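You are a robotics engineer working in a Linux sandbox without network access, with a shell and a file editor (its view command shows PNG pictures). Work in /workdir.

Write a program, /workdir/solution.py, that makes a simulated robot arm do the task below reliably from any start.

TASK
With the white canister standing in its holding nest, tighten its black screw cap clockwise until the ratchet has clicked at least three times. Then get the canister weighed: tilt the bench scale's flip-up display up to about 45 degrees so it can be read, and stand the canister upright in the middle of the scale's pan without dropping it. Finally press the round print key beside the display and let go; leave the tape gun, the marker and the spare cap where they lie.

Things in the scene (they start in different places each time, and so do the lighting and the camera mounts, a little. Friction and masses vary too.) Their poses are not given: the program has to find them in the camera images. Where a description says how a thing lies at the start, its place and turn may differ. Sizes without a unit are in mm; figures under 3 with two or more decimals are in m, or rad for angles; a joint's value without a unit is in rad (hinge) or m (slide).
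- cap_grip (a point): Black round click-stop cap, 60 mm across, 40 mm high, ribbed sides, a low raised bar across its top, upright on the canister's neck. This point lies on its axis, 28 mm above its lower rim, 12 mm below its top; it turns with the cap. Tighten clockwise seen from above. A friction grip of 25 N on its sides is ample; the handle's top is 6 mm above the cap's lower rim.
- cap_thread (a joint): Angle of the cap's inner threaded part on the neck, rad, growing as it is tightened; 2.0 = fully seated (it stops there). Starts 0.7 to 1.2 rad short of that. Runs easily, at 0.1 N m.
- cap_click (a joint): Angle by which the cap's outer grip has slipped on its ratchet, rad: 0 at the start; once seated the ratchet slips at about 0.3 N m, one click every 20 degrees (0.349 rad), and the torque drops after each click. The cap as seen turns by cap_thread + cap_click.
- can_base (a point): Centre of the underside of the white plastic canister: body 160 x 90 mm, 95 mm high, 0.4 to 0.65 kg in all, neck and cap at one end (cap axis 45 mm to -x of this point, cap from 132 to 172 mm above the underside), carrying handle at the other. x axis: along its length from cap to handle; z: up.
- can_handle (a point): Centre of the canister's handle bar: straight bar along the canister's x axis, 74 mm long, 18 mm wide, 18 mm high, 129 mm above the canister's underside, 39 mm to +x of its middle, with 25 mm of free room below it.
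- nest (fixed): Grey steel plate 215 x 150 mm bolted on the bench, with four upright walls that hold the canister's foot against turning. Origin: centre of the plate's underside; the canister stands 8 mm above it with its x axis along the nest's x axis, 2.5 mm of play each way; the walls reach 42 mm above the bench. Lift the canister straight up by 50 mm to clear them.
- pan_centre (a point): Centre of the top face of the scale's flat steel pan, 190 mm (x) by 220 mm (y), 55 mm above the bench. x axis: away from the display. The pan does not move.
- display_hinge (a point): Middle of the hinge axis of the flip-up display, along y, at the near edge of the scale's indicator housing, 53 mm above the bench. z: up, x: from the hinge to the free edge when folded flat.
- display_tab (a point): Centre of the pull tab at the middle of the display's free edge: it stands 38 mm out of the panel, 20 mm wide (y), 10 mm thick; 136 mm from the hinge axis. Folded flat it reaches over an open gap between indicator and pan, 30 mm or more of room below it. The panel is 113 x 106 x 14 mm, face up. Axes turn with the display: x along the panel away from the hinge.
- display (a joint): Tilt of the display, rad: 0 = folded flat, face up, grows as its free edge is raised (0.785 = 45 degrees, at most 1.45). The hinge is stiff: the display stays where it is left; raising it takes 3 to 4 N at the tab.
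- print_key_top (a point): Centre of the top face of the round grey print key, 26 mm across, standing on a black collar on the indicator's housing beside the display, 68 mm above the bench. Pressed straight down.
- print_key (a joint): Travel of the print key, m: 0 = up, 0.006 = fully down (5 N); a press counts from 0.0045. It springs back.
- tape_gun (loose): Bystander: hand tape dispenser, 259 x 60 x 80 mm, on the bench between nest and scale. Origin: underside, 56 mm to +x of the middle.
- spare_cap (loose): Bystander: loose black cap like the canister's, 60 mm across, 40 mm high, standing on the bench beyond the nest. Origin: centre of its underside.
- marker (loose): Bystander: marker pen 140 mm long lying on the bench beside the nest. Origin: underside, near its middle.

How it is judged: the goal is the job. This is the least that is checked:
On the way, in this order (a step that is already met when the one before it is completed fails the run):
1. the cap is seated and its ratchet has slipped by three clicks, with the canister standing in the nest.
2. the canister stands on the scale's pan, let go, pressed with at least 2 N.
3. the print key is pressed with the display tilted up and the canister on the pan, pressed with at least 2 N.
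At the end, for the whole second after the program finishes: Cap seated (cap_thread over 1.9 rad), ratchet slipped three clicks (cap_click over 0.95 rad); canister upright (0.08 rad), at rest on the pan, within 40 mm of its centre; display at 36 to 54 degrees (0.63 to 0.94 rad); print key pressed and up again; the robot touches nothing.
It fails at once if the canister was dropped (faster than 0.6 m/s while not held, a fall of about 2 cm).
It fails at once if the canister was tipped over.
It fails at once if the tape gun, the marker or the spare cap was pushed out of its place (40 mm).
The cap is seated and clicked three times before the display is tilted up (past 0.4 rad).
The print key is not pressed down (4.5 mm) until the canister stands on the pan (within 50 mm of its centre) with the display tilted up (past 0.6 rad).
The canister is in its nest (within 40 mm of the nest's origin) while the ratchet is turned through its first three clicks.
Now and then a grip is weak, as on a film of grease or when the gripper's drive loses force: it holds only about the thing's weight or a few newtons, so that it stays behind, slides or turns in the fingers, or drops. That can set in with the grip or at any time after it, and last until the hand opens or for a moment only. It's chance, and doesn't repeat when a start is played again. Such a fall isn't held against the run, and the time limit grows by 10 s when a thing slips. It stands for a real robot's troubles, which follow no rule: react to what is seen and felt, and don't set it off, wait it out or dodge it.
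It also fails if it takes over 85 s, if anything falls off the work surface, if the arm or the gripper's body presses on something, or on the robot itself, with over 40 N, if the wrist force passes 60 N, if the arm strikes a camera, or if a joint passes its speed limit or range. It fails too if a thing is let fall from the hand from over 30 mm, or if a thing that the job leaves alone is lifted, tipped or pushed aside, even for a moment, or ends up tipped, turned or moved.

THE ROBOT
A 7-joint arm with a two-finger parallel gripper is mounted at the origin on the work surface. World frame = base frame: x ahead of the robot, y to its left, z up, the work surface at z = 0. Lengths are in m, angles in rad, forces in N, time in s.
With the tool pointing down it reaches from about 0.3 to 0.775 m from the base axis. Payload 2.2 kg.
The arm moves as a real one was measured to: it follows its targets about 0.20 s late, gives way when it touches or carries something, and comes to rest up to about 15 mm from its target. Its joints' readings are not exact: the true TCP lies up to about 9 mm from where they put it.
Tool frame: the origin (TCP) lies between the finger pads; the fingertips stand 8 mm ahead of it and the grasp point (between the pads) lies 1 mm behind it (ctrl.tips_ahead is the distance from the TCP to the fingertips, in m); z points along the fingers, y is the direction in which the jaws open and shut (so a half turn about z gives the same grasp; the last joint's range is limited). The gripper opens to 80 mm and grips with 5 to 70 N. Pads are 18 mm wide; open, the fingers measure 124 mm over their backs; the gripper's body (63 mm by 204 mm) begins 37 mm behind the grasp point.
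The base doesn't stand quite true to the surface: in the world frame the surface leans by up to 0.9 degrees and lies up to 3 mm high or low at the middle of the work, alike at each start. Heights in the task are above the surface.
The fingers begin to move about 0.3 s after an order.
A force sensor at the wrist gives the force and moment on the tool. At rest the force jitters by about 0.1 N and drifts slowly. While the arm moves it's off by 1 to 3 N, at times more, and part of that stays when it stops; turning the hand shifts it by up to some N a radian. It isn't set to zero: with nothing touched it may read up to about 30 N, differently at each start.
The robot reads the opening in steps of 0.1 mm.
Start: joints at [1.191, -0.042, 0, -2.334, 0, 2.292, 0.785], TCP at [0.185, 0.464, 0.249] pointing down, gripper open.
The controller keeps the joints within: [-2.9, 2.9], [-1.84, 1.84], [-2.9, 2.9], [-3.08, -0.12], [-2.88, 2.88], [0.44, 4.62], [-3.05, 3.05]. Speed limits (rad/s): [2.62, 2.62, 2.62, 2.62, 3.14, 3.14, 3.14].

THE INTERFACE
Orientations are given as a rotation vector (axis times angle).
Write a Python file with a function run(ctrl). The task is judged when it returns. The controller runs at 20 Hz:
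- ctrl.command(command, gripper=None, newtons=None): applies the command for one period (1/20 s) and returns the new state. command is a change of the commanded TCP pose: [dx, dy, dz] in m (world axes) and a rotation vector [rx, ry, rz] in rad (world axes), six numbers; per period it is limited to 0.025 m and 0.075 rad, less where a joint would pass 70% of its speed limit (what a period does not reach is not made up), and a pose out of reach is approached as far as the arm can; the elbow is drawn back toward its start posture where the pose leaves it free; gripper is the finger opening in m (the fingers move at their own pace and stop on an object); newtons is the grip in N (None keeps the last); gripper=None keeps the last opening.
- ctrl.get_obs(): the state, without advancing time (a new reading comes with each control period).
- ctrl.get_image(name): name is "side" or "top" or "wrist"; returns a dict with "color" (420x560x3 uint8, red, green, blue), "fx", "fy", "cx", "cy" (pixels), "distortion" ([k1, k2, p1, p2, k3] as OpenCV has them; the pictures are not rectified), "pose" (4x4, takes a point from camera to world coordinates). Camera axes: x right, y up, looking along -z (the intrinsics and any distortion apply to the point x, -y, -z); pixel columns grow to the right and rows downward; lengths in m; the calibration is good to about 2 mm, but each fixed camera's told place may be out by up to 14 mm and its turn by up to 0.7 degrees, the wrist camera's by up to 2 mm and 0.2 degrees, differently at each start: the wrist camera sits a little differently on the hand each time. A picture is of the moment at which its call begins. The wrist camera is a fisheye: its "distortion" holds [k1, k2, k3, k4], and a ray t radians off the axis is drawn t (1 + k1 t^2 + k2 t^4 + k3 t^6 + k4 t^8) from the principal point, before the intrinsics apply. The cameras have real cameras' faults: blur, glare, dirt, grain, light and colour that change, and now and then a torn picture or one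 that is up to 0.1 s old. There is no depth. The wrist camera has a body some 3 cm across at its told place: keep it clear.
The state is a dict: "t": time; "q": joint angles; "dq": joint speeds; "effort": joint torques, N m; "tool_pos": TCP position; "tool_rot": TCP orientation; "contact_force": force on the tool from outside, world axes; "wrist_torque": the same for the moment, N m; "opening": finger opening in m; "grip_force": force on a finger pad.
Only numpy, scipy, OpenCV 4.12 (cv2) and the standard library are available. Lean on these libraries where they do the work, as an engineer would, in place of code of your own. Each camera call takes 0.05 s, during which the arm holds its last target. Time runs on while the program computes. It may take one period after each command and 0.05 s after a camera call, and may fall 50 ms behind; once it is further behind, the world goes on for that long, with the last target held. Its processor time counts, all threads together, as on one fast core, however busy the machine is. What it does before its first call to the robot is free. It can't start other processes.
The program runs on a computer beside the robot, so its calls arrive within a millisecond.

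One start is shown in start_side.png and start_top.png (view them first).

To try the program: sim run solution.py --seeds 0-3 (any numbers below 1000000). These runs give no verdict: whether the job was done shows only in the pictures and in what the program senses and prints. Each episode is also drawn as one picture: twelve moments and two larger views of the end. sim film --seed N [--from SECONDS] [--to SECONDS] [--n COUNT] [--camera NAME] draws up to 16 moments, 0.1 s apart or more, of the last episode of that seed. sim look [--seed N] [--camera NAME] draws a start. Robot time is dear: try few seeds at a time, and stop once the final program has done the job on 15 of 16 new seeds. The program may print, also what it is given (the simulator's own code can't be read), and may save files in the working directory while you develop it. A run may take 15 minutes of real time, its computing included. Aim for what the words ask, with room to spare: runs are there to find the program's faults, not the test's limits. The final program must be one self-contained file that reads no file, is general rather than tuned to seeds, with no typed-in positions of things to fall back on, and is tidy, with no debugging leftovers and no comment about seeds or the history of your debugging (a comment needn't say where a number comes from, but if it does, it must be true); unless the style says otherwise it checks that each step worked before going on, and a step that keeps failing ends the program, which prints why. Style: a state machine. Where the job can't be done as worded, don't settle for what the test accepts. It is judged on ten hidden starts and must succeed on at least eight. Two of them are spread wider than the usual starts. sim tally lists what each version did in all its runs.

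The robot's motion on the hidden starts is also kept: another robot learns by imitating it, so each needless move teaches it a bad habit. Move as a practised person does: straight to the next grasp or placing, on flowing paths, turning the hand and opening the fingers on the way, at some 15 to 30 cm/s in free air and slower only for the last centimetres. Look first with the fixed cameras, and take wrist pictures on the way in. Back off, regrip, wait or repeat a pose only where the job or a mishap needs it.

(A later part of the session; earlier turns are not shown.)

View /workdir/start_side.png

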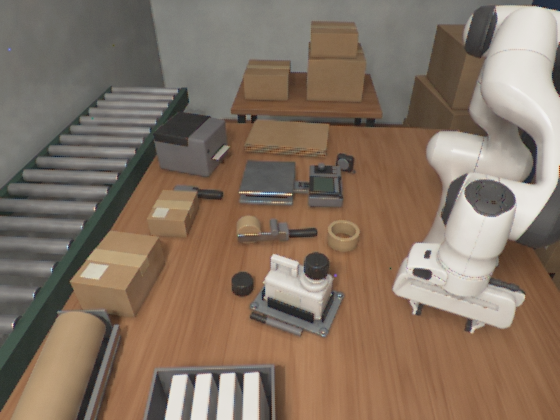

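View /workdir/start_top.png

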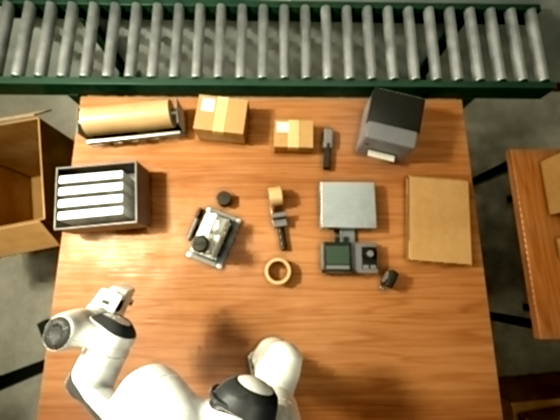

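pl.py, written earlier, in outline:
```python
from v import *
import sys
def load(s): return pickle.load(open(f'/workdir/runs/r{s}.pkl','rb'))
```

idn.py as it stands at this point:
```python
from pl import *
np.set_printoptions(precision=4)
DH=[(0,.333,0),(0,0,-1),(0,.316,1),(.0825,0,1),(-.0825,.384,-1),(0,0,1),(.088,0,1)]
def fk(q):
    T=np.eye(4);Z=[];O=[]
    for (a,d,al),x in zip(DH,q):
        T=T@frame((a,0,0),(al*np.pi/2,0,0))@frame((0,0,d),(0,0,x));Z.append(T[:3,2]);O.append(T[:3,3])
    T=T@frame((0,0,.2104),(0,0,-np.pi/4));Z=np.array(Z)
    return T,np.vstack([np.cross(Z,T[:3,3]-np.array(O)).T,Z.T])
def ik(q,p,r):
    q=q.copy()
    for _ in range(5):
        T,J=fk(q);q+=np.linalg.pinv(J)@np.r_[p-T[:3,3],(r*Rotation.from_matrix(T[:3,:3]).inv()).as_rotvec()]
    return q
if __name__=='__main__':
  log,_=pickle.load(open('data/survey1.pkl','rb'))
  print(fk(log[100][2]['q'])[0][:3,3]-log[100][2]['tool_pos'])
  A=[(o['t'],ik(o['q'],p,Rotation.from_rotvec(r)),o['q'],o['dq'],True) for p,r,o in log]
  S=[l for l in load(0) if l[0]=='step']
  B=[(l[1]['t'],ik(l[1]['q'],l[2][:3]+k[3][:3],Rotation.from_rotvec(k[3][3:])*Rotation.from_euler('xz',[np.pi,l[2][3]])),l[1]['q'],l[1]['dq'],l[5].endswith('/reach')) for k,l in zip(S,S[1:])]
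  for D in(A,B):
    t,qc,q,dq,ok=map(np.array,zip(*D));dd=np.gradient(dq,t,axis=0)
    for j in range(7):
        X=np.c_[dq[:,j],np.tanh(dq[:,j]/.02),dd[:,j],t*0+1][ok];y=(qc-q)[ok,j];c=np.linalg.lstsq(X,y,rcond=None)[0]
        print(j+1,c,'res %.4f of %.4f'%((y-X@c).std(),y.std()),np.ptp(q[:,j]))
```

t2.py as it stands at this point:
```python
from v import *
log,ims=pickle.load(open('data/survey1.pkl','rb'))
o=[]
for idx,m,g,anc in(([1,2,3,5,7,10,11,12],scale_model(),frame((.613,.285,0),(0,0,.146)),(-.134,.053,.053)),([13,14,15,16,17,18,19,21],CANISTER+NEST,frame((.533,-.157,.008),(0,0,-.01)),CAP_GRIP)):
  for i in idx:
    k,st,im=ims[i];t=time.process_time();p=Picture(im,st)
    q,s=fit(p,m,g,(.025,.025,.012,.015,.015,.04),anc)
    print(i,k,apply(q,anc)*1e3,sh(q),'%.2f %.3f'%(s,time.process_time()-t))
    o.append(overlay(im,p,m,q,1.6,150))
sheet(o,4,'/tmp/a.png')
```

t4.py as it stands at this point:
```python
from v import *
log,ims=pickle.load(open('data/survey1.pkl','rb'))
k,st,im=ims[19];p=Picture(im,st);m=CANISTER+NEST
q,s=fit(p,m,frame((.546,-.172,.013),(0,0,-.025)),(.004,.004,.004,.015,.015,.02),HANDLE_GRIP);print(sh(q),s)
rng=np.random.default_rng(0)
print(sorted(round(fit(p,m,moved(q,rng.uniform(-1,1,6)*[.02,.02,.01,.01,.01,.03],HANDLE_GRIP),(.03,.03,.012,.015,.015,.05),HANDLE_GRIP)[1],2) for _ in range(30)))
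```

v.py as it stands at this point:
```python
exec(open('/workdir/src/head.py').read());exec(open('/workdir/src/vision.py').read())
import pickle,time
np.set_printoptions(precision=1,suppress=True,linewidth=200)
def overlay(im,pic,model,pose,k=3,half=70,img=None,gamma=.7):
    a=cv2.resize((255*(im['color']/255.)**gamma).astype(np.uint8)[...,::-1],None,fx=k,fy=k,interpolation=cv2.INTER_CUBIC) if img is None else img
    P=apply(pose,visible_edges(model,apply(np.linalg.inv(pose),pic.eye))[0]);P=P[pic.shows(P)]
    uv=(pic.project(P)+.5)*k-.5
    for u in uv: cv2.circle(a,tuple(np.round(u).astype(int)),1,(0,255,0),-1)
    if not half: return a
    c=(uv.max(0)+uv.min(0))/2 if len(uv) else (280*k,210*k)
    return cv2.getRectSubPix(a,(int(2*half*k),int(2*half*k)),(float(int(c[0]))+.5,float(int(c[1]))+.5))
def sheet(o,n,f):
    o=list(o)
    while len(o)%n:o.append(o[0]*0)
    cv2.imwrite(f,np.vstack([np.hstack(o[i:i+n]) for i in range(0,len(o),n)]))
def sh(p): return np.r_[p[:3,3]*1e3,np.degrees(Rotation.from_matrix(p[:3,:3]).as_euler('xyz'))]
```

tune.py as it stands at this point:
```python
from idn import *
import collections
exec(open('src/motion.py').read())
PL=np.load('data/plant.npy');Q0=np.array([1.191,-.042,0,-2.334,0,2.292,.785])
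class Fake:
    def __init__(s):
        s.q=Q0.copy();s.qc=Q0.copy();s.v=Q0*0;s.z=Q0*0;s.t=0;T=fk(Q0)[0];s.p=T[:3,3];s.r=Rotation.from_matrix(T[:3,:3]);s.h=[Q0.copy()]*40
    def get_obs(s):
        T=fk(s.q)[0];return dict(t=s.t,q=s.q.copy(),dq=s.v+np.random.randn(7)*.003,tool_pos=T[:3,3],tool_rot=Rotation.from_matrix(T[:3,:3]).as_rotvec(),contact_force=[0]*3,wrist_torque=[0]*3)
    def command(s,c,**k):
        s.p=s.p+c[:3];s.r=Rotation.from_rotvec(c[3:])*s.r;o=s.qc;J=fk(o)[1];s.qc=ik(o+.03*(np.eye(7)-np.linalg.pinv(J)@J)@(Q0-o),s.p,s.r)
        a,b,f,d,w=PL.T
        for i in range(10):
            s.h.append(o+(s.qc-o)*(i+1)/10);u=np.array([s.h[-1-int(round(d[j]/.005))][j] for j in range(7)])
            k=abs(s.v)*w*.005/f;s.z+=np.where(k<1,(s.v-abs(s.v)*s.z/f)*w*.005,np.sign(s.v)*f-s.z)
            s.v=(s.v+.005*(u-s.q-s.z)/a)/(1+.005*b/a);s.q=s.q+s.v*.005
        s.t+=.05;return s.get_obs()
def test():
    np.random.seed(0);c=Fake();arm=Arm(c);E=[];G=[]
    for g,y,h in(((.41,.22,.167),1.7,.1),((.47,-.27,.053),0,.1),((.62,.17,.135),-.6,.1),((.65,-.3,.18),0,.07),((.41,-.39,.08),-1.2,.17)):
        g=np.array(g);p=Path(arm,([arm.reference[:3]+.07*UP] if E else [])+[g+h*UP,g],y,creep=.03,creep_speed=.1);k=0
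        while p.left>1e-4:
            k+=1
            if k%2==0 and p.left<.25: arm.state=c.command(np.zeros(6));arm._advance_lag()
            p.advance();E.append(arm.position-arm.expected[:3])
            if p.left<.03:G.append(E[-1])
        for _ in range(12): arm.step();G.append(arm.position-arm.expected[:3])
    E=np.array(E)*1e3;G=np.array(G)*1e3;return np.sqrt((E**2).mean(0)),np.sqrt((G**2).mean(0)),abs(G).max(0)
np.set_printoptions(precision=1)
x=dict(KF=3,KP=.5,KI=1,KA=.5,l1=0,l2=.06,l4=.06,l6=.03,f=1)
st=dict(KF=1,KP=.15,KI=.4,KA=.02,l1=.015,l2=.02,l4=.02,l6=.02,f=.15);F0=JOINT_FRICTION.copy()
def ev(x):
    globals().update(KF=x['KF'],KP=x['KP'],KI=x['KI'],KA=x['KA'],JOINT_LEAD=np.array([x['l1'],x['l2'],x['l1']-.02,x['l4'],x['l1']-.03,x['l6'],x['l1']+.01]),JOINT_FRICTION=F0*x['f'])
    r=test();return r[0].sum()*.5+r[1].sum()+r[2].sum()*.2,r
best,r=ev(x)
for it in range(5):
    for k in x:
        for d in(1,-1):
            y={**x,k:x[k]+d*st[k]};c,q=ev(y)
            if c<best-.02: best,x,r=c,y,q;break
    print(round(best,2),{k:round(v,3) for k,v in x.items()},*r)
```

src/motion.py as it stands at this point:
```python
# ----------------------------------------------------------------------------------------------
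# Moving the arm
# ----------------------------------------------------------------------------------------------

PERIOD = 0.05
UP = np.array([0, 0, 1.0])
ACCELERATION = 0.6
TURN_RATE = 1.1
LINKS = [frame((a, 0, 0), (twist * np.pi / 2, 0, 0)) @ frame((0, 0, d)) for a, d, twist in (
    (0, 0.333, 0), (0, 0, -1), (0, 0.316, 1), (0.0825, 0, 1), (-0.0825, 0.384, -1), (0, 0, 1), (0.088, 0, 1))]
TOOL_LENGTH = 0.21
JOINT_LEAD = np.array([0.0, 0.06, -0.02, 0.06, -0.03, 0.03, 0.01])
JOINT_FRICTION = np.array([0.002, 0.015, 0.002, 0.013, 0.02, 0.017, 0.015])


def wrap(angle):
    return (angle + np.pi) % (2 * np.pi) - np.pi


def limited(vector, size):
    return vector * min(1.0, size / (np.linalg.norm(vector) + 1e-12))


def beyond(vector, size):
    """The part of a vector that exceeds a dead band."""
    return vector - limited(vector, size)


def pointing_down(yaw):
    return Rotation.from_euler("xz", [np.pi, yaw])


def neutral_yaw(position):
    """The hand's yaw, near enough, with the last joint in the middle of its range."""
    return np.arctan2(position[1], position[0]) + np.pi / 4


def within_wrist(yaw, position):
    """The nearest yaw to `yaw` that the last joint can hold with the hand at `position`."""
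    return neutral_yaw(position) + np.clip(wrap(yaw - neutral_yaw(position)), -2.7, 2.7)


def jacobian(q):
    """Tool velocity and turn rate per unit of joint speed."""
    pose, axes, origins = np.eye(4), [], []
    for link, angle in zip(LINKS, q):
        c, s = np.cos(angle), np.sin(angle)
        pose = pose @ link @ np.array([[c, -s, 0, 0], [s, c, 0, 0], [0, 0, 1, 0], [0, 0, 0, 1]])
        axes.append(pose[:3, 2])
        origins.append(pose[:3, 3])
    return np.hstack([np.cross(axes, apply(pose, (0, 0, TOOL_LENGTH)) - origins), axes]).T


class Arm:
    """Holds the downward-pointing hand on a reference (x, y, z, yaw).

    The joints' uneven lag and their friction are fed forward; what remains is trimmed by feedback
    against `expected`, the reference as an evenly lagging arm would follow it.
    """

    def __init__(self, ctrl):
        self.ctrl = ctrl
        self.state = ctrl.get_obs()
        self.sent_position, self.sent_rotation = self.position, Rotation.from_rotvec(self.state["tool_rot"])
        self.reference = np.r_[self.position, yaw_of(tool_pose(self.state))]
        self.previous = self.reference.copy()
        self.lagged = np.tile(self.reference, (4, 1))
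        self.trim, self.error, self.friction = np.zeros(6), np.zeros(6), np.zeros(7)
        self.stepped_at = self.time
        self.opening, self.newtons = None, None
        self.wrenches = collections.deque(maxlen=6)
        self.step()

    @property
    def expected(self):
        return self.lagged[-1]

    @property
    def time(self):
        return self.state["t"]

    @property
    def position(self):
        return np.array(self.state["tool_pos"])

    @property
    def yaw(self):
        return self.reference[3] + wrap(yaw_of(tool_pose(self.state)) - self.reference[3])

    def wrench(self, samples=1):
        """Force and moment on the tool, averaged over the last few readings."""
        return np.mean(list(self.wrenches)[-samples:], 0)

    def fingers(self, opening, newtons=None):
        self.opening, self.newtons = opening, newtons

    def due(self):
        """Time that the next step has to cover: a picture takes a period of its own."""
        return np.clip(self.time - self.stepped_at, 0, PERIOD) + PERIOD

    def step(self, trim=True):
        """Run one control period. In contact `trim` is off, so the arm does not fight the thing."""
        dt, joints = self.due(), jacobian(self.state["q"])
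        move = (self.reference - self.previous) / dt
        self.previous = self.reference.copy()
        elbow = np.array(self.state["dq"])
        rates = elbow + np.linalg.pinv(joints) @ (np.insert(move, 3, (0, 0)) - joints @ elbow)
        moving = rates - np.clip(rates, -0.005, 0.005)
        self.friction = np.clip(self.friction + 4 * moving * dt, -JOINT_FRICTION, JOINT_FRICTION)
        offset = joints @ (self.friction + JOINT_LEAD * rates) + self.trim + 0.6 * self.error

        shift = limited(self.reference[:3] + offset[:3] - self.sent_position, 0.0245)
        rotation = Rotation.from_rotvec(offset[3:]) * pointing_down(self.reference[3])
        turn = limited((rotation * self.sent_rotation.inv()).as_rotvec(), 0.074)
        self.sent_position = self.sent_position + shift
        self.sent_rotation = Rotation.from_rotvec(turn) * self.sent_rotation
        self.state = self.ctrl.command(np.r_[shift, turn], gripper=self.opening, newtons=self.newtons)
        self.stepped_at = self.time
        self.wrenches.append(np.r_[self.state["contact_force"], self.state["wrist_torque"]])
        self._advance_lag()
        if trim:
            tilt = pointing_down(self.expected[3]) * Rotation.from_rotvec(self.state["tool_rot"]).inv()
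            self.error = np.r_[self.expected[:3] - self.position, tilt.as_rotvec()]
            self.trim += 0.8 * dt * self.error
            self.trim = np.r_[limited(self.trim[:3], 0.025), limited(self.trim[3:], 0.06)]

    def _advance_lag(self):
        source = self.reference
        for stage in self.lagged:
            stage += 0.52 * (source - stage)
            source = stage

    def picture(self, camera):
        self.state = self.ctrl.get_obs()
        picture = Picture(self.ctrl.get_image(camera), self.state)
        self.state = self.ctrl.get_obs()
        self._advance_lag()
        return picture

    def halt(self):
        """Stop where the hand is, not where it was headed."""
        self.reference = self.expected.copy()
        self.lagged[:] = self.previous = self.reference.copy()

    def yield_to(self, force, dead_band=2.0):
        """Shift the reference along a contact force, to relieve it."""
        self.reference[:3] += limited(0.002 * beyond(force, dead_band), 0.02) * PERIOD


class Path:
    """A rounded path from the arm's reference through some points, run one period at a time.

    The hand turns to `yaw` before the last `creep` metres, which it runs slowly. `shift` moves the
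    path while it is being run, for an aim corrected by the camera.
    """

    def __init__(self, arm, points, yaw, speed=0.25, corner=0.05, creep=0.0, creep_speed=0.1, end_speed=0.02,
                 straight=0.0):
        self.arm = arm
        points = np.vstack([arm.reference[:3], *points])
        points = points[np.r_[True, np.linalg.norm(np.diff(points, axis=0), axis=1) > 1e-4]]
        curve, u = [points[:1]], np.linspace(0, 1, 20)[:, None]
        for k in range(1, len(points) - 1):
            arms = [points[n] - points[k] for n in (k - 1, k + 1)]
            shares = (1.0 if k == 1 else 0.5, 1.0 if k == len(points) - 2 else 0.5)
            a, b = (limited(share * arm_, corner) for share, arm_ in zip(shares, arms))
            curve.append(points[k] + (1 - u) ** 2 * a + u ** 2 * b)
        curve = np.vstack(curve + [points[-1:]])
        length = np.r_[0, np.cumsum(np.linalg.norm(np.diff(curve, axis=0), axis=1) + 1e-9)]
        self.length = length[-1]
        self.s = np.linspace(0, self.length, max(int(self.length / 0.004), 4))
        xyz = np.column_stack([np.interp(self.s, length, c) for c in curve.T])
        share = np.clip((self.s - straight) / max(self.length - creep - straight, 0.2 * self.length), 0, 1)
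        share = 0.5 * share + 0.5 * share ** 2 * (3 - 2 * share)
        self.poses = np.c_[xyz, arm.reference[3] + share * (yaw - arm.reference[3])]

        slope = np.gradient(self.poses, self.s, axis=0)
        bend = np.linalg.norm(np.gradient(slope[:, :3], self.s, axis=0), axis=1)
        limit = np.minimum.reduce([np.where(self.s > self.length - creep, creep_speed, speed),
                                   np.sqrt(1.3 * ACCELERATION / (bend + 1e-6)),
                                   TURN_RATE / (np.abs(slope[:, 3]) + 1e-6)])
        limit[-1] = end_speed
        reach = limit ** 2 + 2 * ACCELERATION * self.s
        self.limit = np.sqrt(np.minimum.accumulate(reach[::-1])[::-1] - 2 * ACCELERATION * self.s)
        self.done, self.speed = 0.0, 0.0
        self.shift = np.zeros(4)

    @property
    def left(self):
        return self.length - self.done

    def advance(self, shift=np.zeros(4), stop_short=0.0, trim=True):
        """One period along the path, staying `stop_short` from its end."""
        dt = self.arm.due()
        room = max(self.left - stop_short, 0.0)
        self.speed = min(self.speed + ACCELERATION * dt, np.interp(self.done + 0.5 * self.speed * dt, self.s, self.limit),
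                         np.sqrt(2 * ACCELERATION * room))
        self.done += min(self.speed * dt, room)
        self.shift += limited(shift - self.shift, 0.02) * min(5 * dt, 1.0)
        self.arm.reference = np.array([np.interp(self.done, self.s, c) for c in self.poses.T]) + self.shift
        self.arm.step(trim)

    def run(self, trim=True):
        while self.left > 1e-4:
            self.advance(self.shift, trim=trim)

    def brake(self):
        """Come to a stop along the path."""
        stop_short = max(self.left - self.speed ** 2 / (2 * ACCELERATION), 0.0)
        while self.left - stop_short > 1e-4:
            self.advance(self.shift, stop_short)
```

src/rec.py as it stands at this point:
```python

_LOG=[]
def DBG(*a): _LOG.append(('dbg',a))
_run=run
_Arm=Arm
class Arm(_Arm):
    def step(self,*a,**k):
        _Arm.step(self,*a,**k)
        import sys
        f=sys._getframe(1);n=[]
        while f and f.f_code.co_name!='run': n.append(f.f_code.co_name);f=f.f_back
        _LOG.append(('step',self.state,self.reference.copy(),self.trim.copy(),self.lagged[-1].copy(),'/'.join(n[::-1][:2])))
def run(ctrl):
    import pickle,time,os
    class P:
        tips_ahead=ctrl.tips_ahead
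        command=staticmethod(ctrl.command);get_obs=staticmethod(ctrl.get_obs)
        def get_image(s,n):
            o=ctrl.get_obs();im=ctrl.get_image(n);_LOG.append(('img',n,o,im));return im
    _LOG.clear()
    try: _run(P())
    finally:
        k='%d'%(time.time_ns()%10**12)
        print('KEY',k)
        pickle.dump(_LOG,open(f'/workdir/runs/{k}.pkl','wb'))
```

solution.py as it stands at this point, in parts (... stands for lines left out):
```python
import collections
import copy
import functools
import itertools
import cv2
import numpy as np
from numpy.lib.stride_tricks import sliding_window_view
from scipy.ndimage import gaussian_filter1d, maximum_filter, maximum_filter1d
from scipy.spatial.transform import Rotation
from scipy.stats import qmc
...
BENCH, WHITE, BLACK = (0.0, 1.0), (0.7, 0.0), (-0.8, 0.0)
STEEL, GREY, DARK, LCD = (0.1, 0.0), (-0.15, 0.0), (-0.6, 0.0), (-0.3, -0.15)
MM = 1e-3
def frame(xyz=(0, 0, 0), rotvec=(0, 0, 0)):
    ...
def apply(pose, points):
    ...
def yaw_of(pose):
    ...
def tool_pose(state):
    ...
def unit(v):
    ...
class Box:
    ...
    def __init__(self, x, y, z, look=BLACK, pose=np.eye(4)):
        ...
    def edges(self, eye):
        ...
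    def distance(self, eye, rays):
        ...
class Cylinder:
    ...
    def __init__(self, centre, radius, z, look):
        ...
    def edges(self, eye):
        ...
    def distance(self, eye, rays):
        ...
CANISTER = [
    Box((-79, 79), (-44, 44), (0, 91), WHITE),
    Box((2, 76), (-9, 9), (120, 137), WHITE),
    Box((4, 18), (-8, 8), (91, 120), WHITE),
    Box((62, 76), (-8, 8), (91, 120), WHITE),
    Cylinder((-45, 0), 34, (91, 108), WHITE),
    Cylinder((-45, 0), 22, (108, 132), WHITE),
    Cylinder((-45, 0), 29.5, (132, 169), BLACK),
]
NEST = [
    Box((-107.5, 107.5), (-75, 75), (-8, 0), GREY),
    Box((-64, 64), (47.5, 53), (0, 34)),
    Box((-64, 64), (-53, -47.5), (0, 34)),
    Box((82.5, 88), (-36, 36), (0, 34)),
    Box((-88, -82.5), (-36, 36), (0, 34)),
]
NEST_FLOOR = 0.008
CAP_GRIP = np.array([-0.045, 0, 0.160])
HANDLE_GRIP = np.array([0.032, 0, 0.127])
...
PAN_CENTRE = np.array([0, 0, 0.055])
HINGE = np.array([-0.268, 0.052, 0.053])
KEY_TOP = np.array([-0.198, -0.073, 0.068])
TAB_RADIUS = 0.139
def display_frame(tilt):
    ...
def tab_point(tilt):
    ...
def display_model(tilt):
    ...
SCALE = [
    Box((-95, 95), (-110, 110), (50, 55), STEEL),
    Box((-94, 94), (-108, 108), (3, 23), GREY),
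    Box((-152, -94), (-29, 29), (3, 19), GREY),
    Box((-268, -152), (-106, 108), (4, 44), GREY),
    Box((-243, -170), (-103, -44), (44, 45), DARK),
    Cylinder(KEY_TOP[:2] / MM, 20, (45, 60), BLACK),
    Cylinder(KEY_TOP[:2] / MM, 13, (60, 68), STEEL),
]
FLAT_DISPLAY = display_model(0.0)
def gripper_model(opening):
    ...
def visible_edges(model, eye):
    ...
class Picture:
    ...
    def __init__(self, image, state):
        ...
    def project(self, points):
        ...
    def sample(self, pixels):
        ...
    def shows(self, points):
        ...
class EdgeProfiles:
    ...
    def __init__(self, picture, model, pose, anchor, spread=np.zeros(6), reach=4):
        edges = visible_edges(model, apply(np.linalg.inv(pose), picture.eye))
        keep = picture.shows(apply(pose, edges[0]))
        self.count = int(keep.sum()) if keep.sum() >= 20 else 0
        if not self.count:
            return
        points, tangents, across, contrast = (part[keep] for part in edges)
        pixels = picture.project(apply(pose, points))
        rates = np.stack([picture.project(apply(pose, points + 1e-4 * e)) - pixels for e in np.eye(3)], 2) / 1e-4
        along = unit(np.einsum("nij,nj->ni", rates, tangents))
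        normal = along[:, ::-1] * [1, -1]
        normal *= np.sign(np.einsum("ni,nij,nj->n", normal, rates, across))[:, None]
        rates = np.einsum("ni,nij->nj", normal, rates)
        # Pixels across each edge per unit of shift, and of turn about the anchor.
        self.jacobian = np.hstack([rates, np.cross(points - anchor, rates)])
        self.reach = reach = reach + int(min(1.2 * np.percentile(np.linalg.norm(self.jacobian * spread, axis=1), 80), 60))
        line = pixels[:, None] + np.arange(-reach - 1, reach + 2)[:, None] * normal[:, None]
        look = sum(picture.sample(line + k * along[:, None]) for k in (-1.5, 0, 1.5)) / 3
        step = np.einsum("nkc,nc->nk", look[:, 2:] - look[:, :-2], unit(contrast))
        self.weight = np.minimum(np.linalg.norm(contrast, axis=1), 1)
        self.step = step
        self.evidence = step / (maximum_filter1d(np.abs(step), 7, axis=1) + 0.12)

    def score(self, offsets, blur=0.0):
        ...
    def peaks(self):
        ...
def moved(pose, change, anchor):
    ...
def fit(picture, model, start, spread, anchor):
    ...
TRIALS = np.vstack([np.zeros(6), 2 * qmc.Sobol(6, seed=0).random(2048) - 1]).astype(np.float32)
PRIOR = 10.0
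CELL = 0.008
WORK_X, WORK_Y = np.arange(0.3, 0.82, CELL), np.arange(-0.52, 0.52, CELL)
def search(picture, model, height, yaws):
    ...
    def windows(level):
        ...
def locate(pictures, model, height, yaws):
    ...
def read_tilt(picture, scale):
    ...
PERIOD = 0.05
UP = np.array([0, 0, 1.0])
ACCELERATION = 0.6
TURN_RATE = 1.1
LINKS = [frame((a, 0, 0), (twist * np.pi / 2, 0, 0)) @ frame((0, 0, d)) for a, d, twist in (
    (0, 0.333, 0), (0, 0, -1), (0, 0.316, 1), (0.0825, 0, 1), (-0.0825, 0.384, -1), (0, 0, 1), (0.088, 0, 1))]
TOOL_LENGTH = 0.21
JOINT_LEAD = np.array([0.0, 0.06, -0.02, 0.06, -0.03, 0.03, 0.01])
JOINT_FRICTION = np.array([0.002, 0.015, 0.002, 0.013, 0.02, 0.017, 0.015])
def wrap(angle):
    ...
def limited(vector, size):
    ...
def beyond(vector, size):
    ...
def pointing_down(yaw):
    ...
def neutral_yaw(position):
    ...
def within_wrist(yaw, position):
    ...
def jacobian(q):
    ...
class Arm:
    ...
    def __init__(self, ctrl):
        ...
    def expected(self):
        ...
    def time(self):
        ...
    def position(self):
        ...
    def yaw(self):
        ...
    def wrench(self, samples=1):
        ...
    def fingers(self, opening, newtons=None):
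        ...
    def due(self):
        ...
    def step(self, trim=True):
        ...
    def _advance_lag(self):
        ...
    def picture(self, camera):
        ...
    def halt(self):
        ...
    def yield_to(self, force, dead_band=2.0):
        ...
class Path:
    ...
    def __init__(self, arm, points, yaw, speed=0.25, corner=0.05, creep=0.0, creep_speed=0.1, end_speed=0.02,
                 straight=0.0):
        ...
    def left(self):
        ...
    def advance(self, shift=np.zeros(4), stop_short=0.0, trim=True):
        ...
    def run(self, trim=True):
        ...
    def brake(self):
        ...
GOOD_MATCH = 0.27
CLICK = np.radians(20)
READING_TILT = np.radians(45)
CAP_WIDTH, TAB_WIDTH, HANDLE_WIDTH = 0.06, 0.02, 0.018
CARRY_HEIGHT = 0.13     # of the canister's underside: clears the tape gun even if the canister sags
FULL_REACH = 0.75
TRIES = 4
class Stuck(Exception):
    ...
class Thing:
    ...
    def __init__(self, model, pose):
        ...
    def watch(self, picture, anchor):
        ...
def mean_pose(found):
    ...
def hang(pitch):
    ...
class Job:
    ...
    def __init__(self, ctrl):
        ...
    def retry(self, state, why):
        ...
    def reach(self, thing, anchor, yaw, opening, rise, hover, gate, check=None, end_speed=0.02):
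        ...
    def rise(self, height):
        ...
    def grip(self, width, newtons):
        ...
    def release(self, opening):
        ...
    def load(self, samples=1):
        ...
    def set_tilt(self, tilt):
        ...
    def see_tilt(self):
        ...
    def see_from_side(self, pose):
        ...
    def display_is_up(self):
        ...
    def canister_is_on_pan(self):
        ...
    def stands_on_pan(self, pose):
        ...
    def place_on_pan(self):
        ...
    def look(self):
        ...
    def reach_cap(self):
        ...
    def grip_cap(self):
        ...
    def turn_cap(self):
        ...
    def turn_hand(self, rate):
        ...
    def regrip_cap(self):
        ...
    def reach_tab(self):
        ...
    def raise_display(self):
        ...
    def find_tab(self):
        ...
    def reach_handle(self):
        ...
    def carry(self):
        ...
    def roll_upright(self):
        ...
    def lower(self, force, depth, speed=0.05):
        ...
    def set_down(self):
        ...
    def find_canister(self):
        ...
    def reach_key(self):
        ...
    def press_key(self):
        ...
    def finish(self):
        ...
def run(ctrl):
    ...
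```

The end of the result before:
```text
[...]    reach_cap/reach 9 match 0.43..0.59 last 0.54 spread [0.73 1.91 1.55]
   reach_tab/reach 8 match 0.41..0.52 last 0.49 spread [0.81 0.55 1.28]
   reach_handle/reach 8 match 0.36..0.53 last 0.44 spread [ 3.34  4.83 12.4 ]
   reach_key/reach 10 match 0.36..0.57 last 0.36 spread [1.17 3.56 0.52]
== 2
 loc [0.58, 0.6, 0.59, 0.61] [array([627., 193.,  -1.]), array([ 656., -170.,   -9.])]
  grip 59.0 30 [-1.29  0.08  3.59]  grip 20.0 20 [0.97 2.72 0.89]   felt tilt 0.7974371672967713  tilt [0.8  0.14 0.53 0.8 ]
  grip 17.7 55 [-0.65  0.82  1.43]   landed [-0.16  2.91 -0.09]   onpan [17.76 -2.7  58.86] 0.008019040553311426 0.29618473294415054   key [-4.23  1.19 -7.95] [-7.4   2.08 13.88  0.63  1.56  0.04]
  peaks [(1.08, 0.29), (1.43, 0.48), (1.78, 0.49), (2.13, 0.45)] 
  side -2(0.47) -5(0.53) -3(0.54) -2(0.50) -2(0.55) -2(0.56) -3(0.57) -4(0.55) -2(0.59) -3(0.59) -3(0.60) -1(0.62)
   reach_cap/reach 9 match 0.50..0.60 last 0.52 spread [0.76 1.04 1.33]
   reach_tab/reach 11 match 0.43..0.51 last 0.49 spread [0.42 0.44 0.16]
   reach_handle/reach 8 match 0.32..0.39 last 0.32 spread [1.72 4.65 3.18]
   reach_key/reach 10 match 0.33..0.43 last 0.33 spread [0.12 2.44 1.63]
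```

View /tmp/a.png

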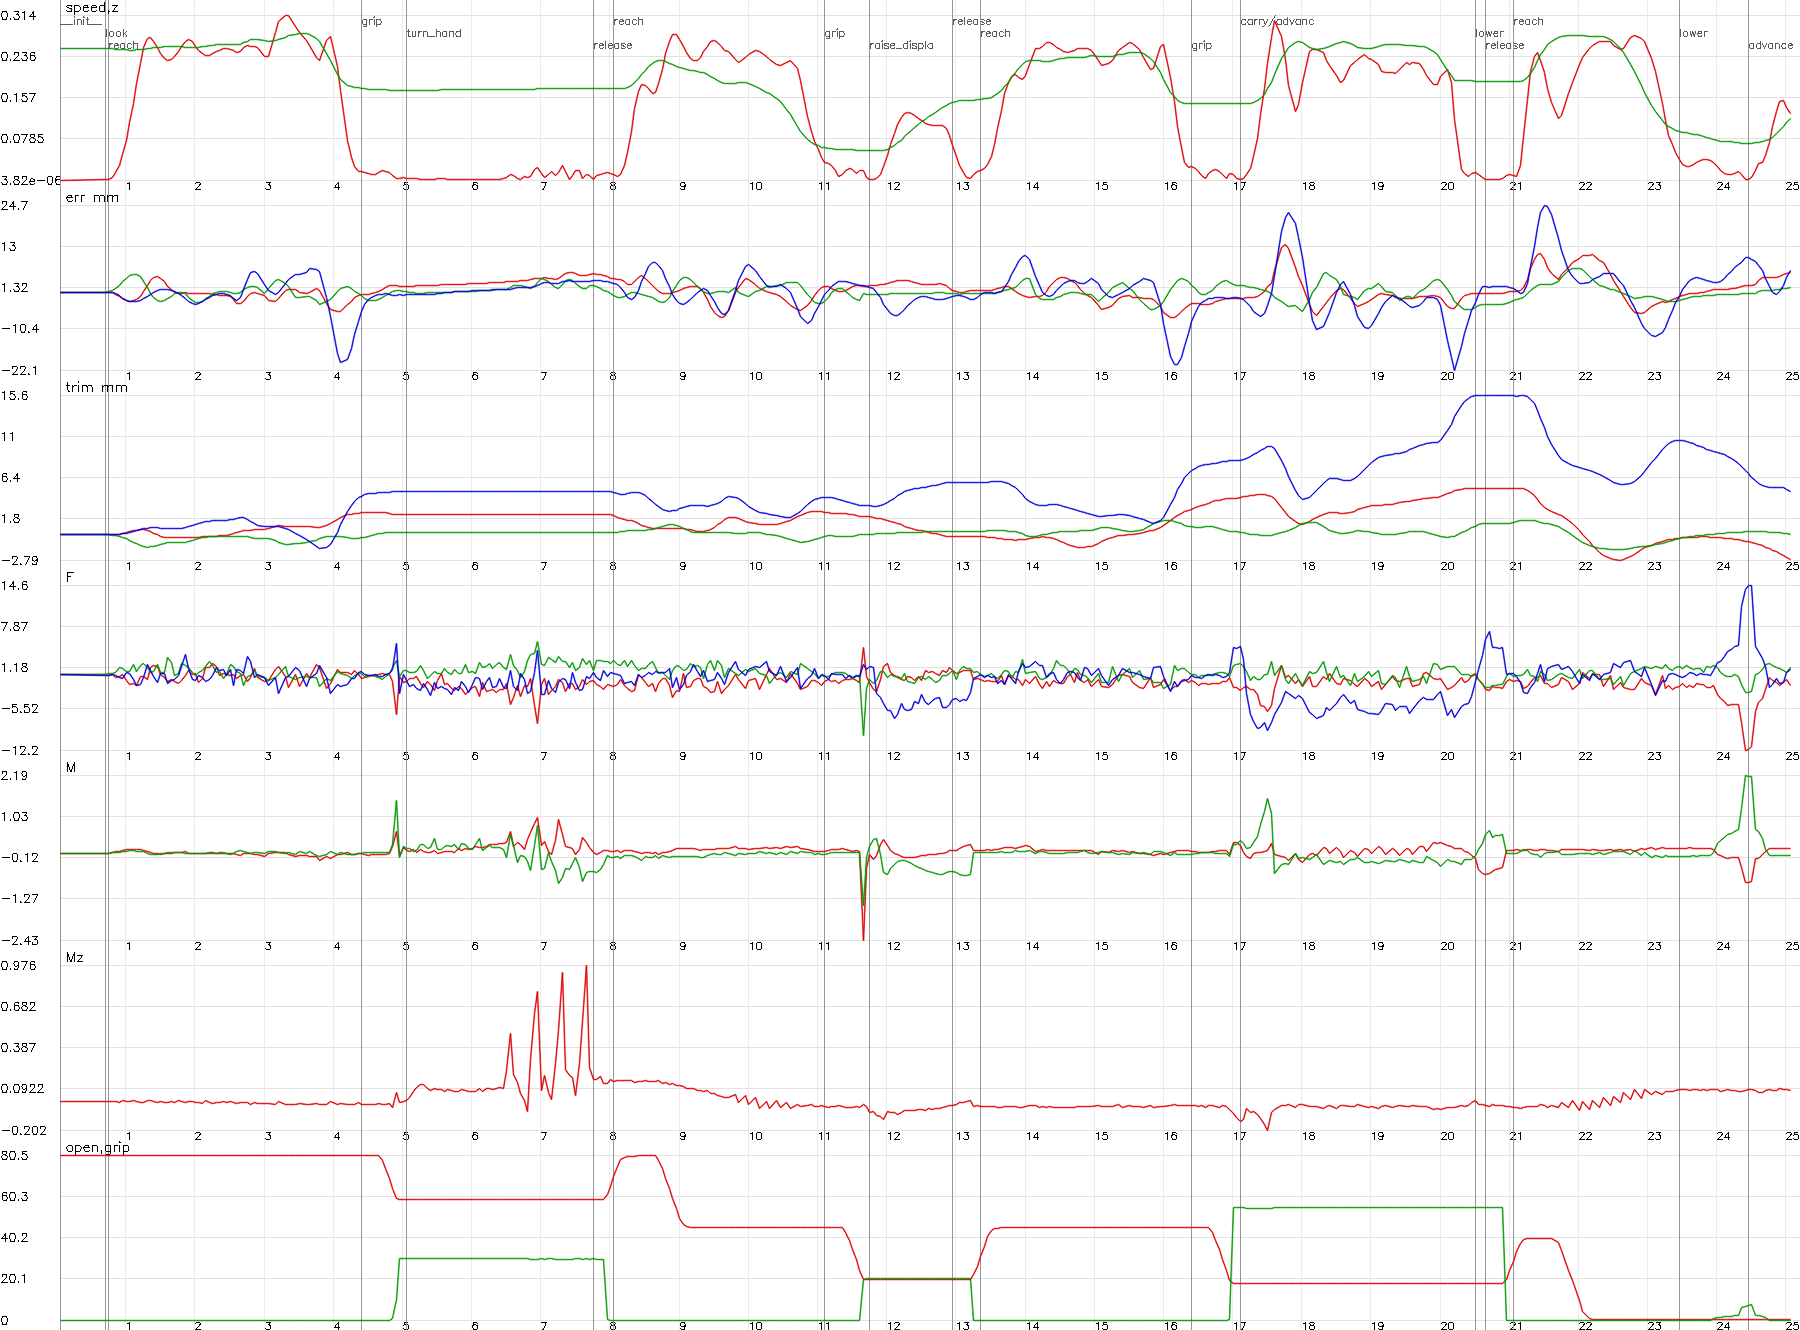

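```bash
cd /workdir; sed -i 's/^import pickle,time/import pickle,time\ndef scale_model(t=0.): return SCALE+display_model(t)/' v.py; cat > t5.py <<'E'
from pl import *
o=[]
for s in sys.argv[1:]:
    for l in load(s):
        if l[0]=='img': im=l
        if l[0]=='step': last=l
        if l[0]=='dbg' and l[1][0]=='tilt':
            p=Picture(im[3],im[2]);o.append(overlay(im[3],p,scale_model(.79),l[1][5],2.2,140))
        if l[0]=='dbg' and l[1][0]=='watch': sc=l[1][4] if 'tab' in last[5] else globals().get('sc')
        if l[0]=='dbg' and l[1][0]=='onpan':
            p=Picture(im[3],im[2]);a=overlay(im[3],p,SCALE,sc,2.2,0);o.append(overlay(im[3],p,CANISTER,sc@frame(PAN_CENTRE),2.2,140,img=a))
        if l[0]=='dbg' and l[1][0]=='side': sd=im
    o.append(cv2.resize(sd[3]['color'][110:390,130:410,::-1],(616,616)))
sheet(o,3,'/tmp/a.png')
E
python3 t5.py 1 2
cat > idn3.py <<'E'
from idn import *
from scipy.signal import lfilter
log,_=pickle.load(open('data/survey1.pkl','rb'))
A=[(o['t'],p,Rotation.from_rotvec(r),o,True) for p,r,o in log]
S=[l for l in load(0) if l[0]=='step']
B=[(l[1]['t'],l[2][:3]+k[3][:3],Rotation.from_rotvec(k[3][3:])*Rotation.from_euler('xz',[np.pi,l[2][3]]),l[1],l[5].endswith('/reach')) for k,l in zip(S,S[1:])]
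Kq=np.diag([40,30,50,25,35,25,10.])
def prep(D):
    t=np.array([a[0] for a in D]);q=np.array([a[3]['q'] for a in D]);dq=np.array([a[3]['dq'] for a in D])
    qc=np.array([ik(np.array([np.interp(a[0]+.17,t,c) for c in q.T]),a[1],a[2]) for a in D])
    T=np.arange(t[0],t[-1],.05);i=np.searchsorted(t,T+.02)-1;z=np.zeros_like(q)
    for k in range(1,len(q)): z[k]=np.clip(z[k-1]+(q[k]-q[k-1])/.002,-1,1)
    return dict(t=t,q=q,dq=dq,qc=qc[i],T=T,J=np.array([fk(x)[1] for x in q]),ok=np.array([a[4] for a in D]),z=z,dd=np.gradient(dq,t,axis=0))
P=[prep(A),prep(B)];W=np.array([1,1,1,.15,.15,.05]);res=[]
for kx in(0,200,400,750,1200):
 for n,a in((4,.5),(4,.53),(4,.56),(4,.6),(3,.45),(3,.5),(2,.35),(2,.4)):
  X=[];Y=[]
  for d in P:
    y=d['qc']-d['qc'][0]
    for _ in range(n): y=lfilter([a],[1,a-1],y,axis=0)
    e=np.array([np.interp(d['t'],d['T'],c) for c in (y+d['qc'][0]).T]).T-d['q']
    J=d['J'];K=Kq+J.transpose(0,2,1)@np.diag([kx]*3+[15.*(kx>0)]*3)@J;G=W[:,None]*J@np.linalg.inv(K)
    X.append(np.concatenate([G*d['dq'][:,None],G*d['z'][:,None]],2)[d['ok']].reshape(-1,14));Y.append((W*np.einsum('nij,nj->ni',J,e))[d['ok']].ravel())
  X=np.vstack(X);Y=np.concatenate(Y);c=np.linalg.lstsq(X,Y,rcond=None)[0];res.append(((Y-X@c).reshape(-1,6)[:,:3].std(0)*1e3,kx,n,a,c))
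np.set_printoptions(precision=2)
for r in sorted(res,key=lambda r:r[0].sum())[:8]+[r for r in res if r[1]==0][1:2]: print(*r)
E
python3 idn3.py
```

View /tmp/a.png

```text
[2.56 3.76 2.71] 400 4 0.53 [ 1.82  4.59  0.34  4.41  2.57  1.73  0.53 -0.15  0.71 -0.25  0.62  0.99  0.43  0.07]
[2.58 3.73 2.8 ] 200 4 0.53 [ 0.92  3.56  0.15  3.44  2.33  1.83  0.4  -0.03  0.51 -0.15  0.39  0.95  0.33 -0.02]
[2.57 3.82 2.74] 400 4 0.5 [-2.94  3.39 -3.25  3.04  1.81  1.04  0.34 -0.21  0.7  -0.45  0.61  1.01  0.42  0.06]
[2.62 3.86 2.68] 750 4 0.5 [-4.68  4.85 -4.53  3.63  1.74  0.62  0.33 -0.38  1.02 -0.74  0.88  1.03  0.51  0.16]
[2.66 3.78 2.77] 750 4 0.53 [ 3.69  6.6   0.99  5.26  2.52  1.1   0.54 -0.35  1.02 -0.45  0.88  1.    0.53  0.19]
[2.64 3.77 2.83] 200 4 0.56 [ 3.45  4.39  2.48  4.4   2.94  2.57  0.51  0.    0.52 -0.05  0.39  0.92  0.33 -0.01]
[2.62 3.79 2.89] 200 4 0.5 [-1.91  2.63 -2.2   2.4   1.71  1.08  0.27 -0.08  0.51 -0.27  0.38  0.96  0.32 -0.02]
[2.65 3.81 2.86] 400 4 0.56 [ 6.07  5.66  3.9   5.66  3.31  2.39  0.7  -0.11  0.71 -0.1   0.62  0.97  0.44  0.08]
[3.29 3.85 3.5 ] 0 4 0.53 [ 0.09  2.43  0.7   1.93  2.38  3.28  0.21  0.02  0.11 -0.07  0.09  0.59  0.18  0.1 ]
```

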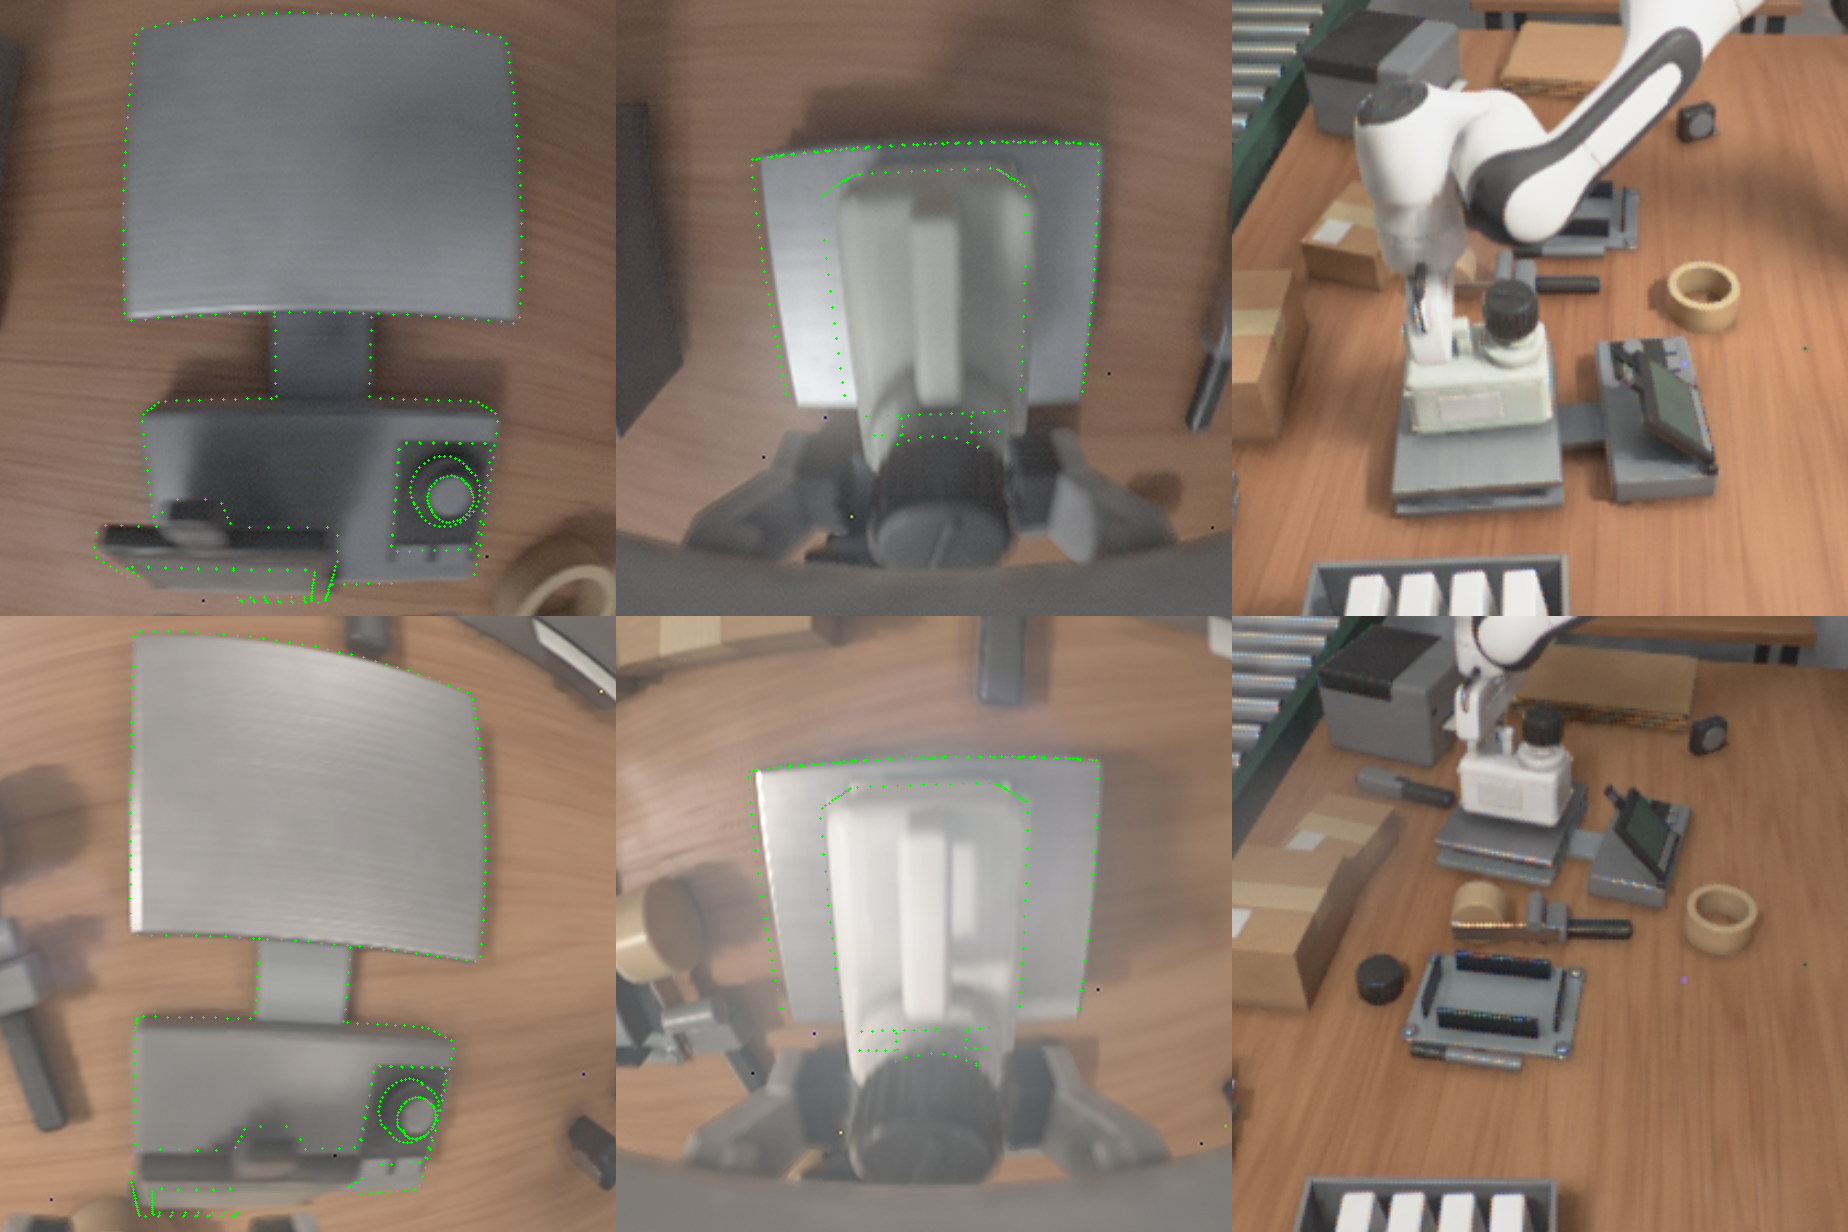

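```bash
cd /workdir; python3 - <<'E'
s=open('src/motion.py').read()
a=s.index("JOINT_LEAD = ");b=s.index("\n\n\ndef wrap")
s=s[:a]+'''# A model of how the arm follows its targets: springs at the joints and at the tool, drag and friction.
JOINT_STIFFNESS = np.diag([40.0, 30, 50, 25, 35, 25, 10])
TOOL_STIFFNESS = np.diag([400.0, 400, 400, 15, 15, 15])
JOINT_DRAG = np.array([1.5, 4.2, 0.3, 4.0, 2.4, 1.6, 0.5])
JOINT_FRICTION = np.array([0, 0.6, 0, 0.55, 0.85, 0.4, 0.3])'''+s[b:]
a=s.index("        self.friction = np.clip(");b=s.index("\n        shift = limited(self.reference[:3] + offset")
s=s[:a]+'''        self.direction = np.clip(self.direction + moving * dt / 0.004, -1, 1)
        resistance = JOINT_DRAG * rates + JOINT_FRICTION * self.direction
        offset = joints @ np.linalg.solve(JOINT_STIFFNESS + joints.T @ TOOL_STIFFNESS @ joints, resistance)
        offset += self.trim + 0.5 * self.error
'''+s[b:]
s=s.replace("self.error, self.friction =","self.error, self.direction =").replace("0.52 *","0.53 *").replace("The joints' uneven lag and their friction","The joints' drag and friction")
open('src/motion.py','w').write(s)
s=open('src/rec.py').read()
s=s.replace("'/'.join(n[::-1][:2])))","'/'.join(n[::-1][:2]),self.sent_position.copy(),self.sent_rotation.as_rotvec()))")
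open('src/rec.py','w').write(s)
E
cat > t6.py <<'E'
from pl import *
np.set_printoptions(precision=2)
for s in sys.argv[1:]:
    sc=None;r=[]
    for l in load(s):
        if l[0]=='dbg' and l[1][0]=='locate' and sc is None: sc=l[1][1][3][0];r.append(read_tilt(Picture(im[3],im[2]),sc))
        if l[0]=='img':
            im=l
            if l[1]=='side' and sc is not None: t=time.process_time();r.append(read_tilt(Picture(l[3],l[2]),sc))
    print(s,np.array(r).T,time.process_time()-t)
E
python3 t6.py 1 2
```

```text
1 [[0.   0.6  0.6  0.6  0.6  0.6  0.6  0.6  0.6  0.6  0.6  0.6  0.6  0.6  0.6 ]
 [0.3  0.17 0.17 0.17 0.17 0.17 0.17 0.17 0.16 0.17 0.16 0.16 0.16 0.17 0.17]] 0.0457658809999999
2 [[0.   0.85 0.85 0.85 0.85 0.85 0.85 0.85 0.85 0.85 0.85 0.85 0.85]
 [0.28 0.33 0.35 0.35 0.35 0.35 0.35 0.35 0.35 0.35 0.35 0.35 0.35]] 0.045046128000000074
```

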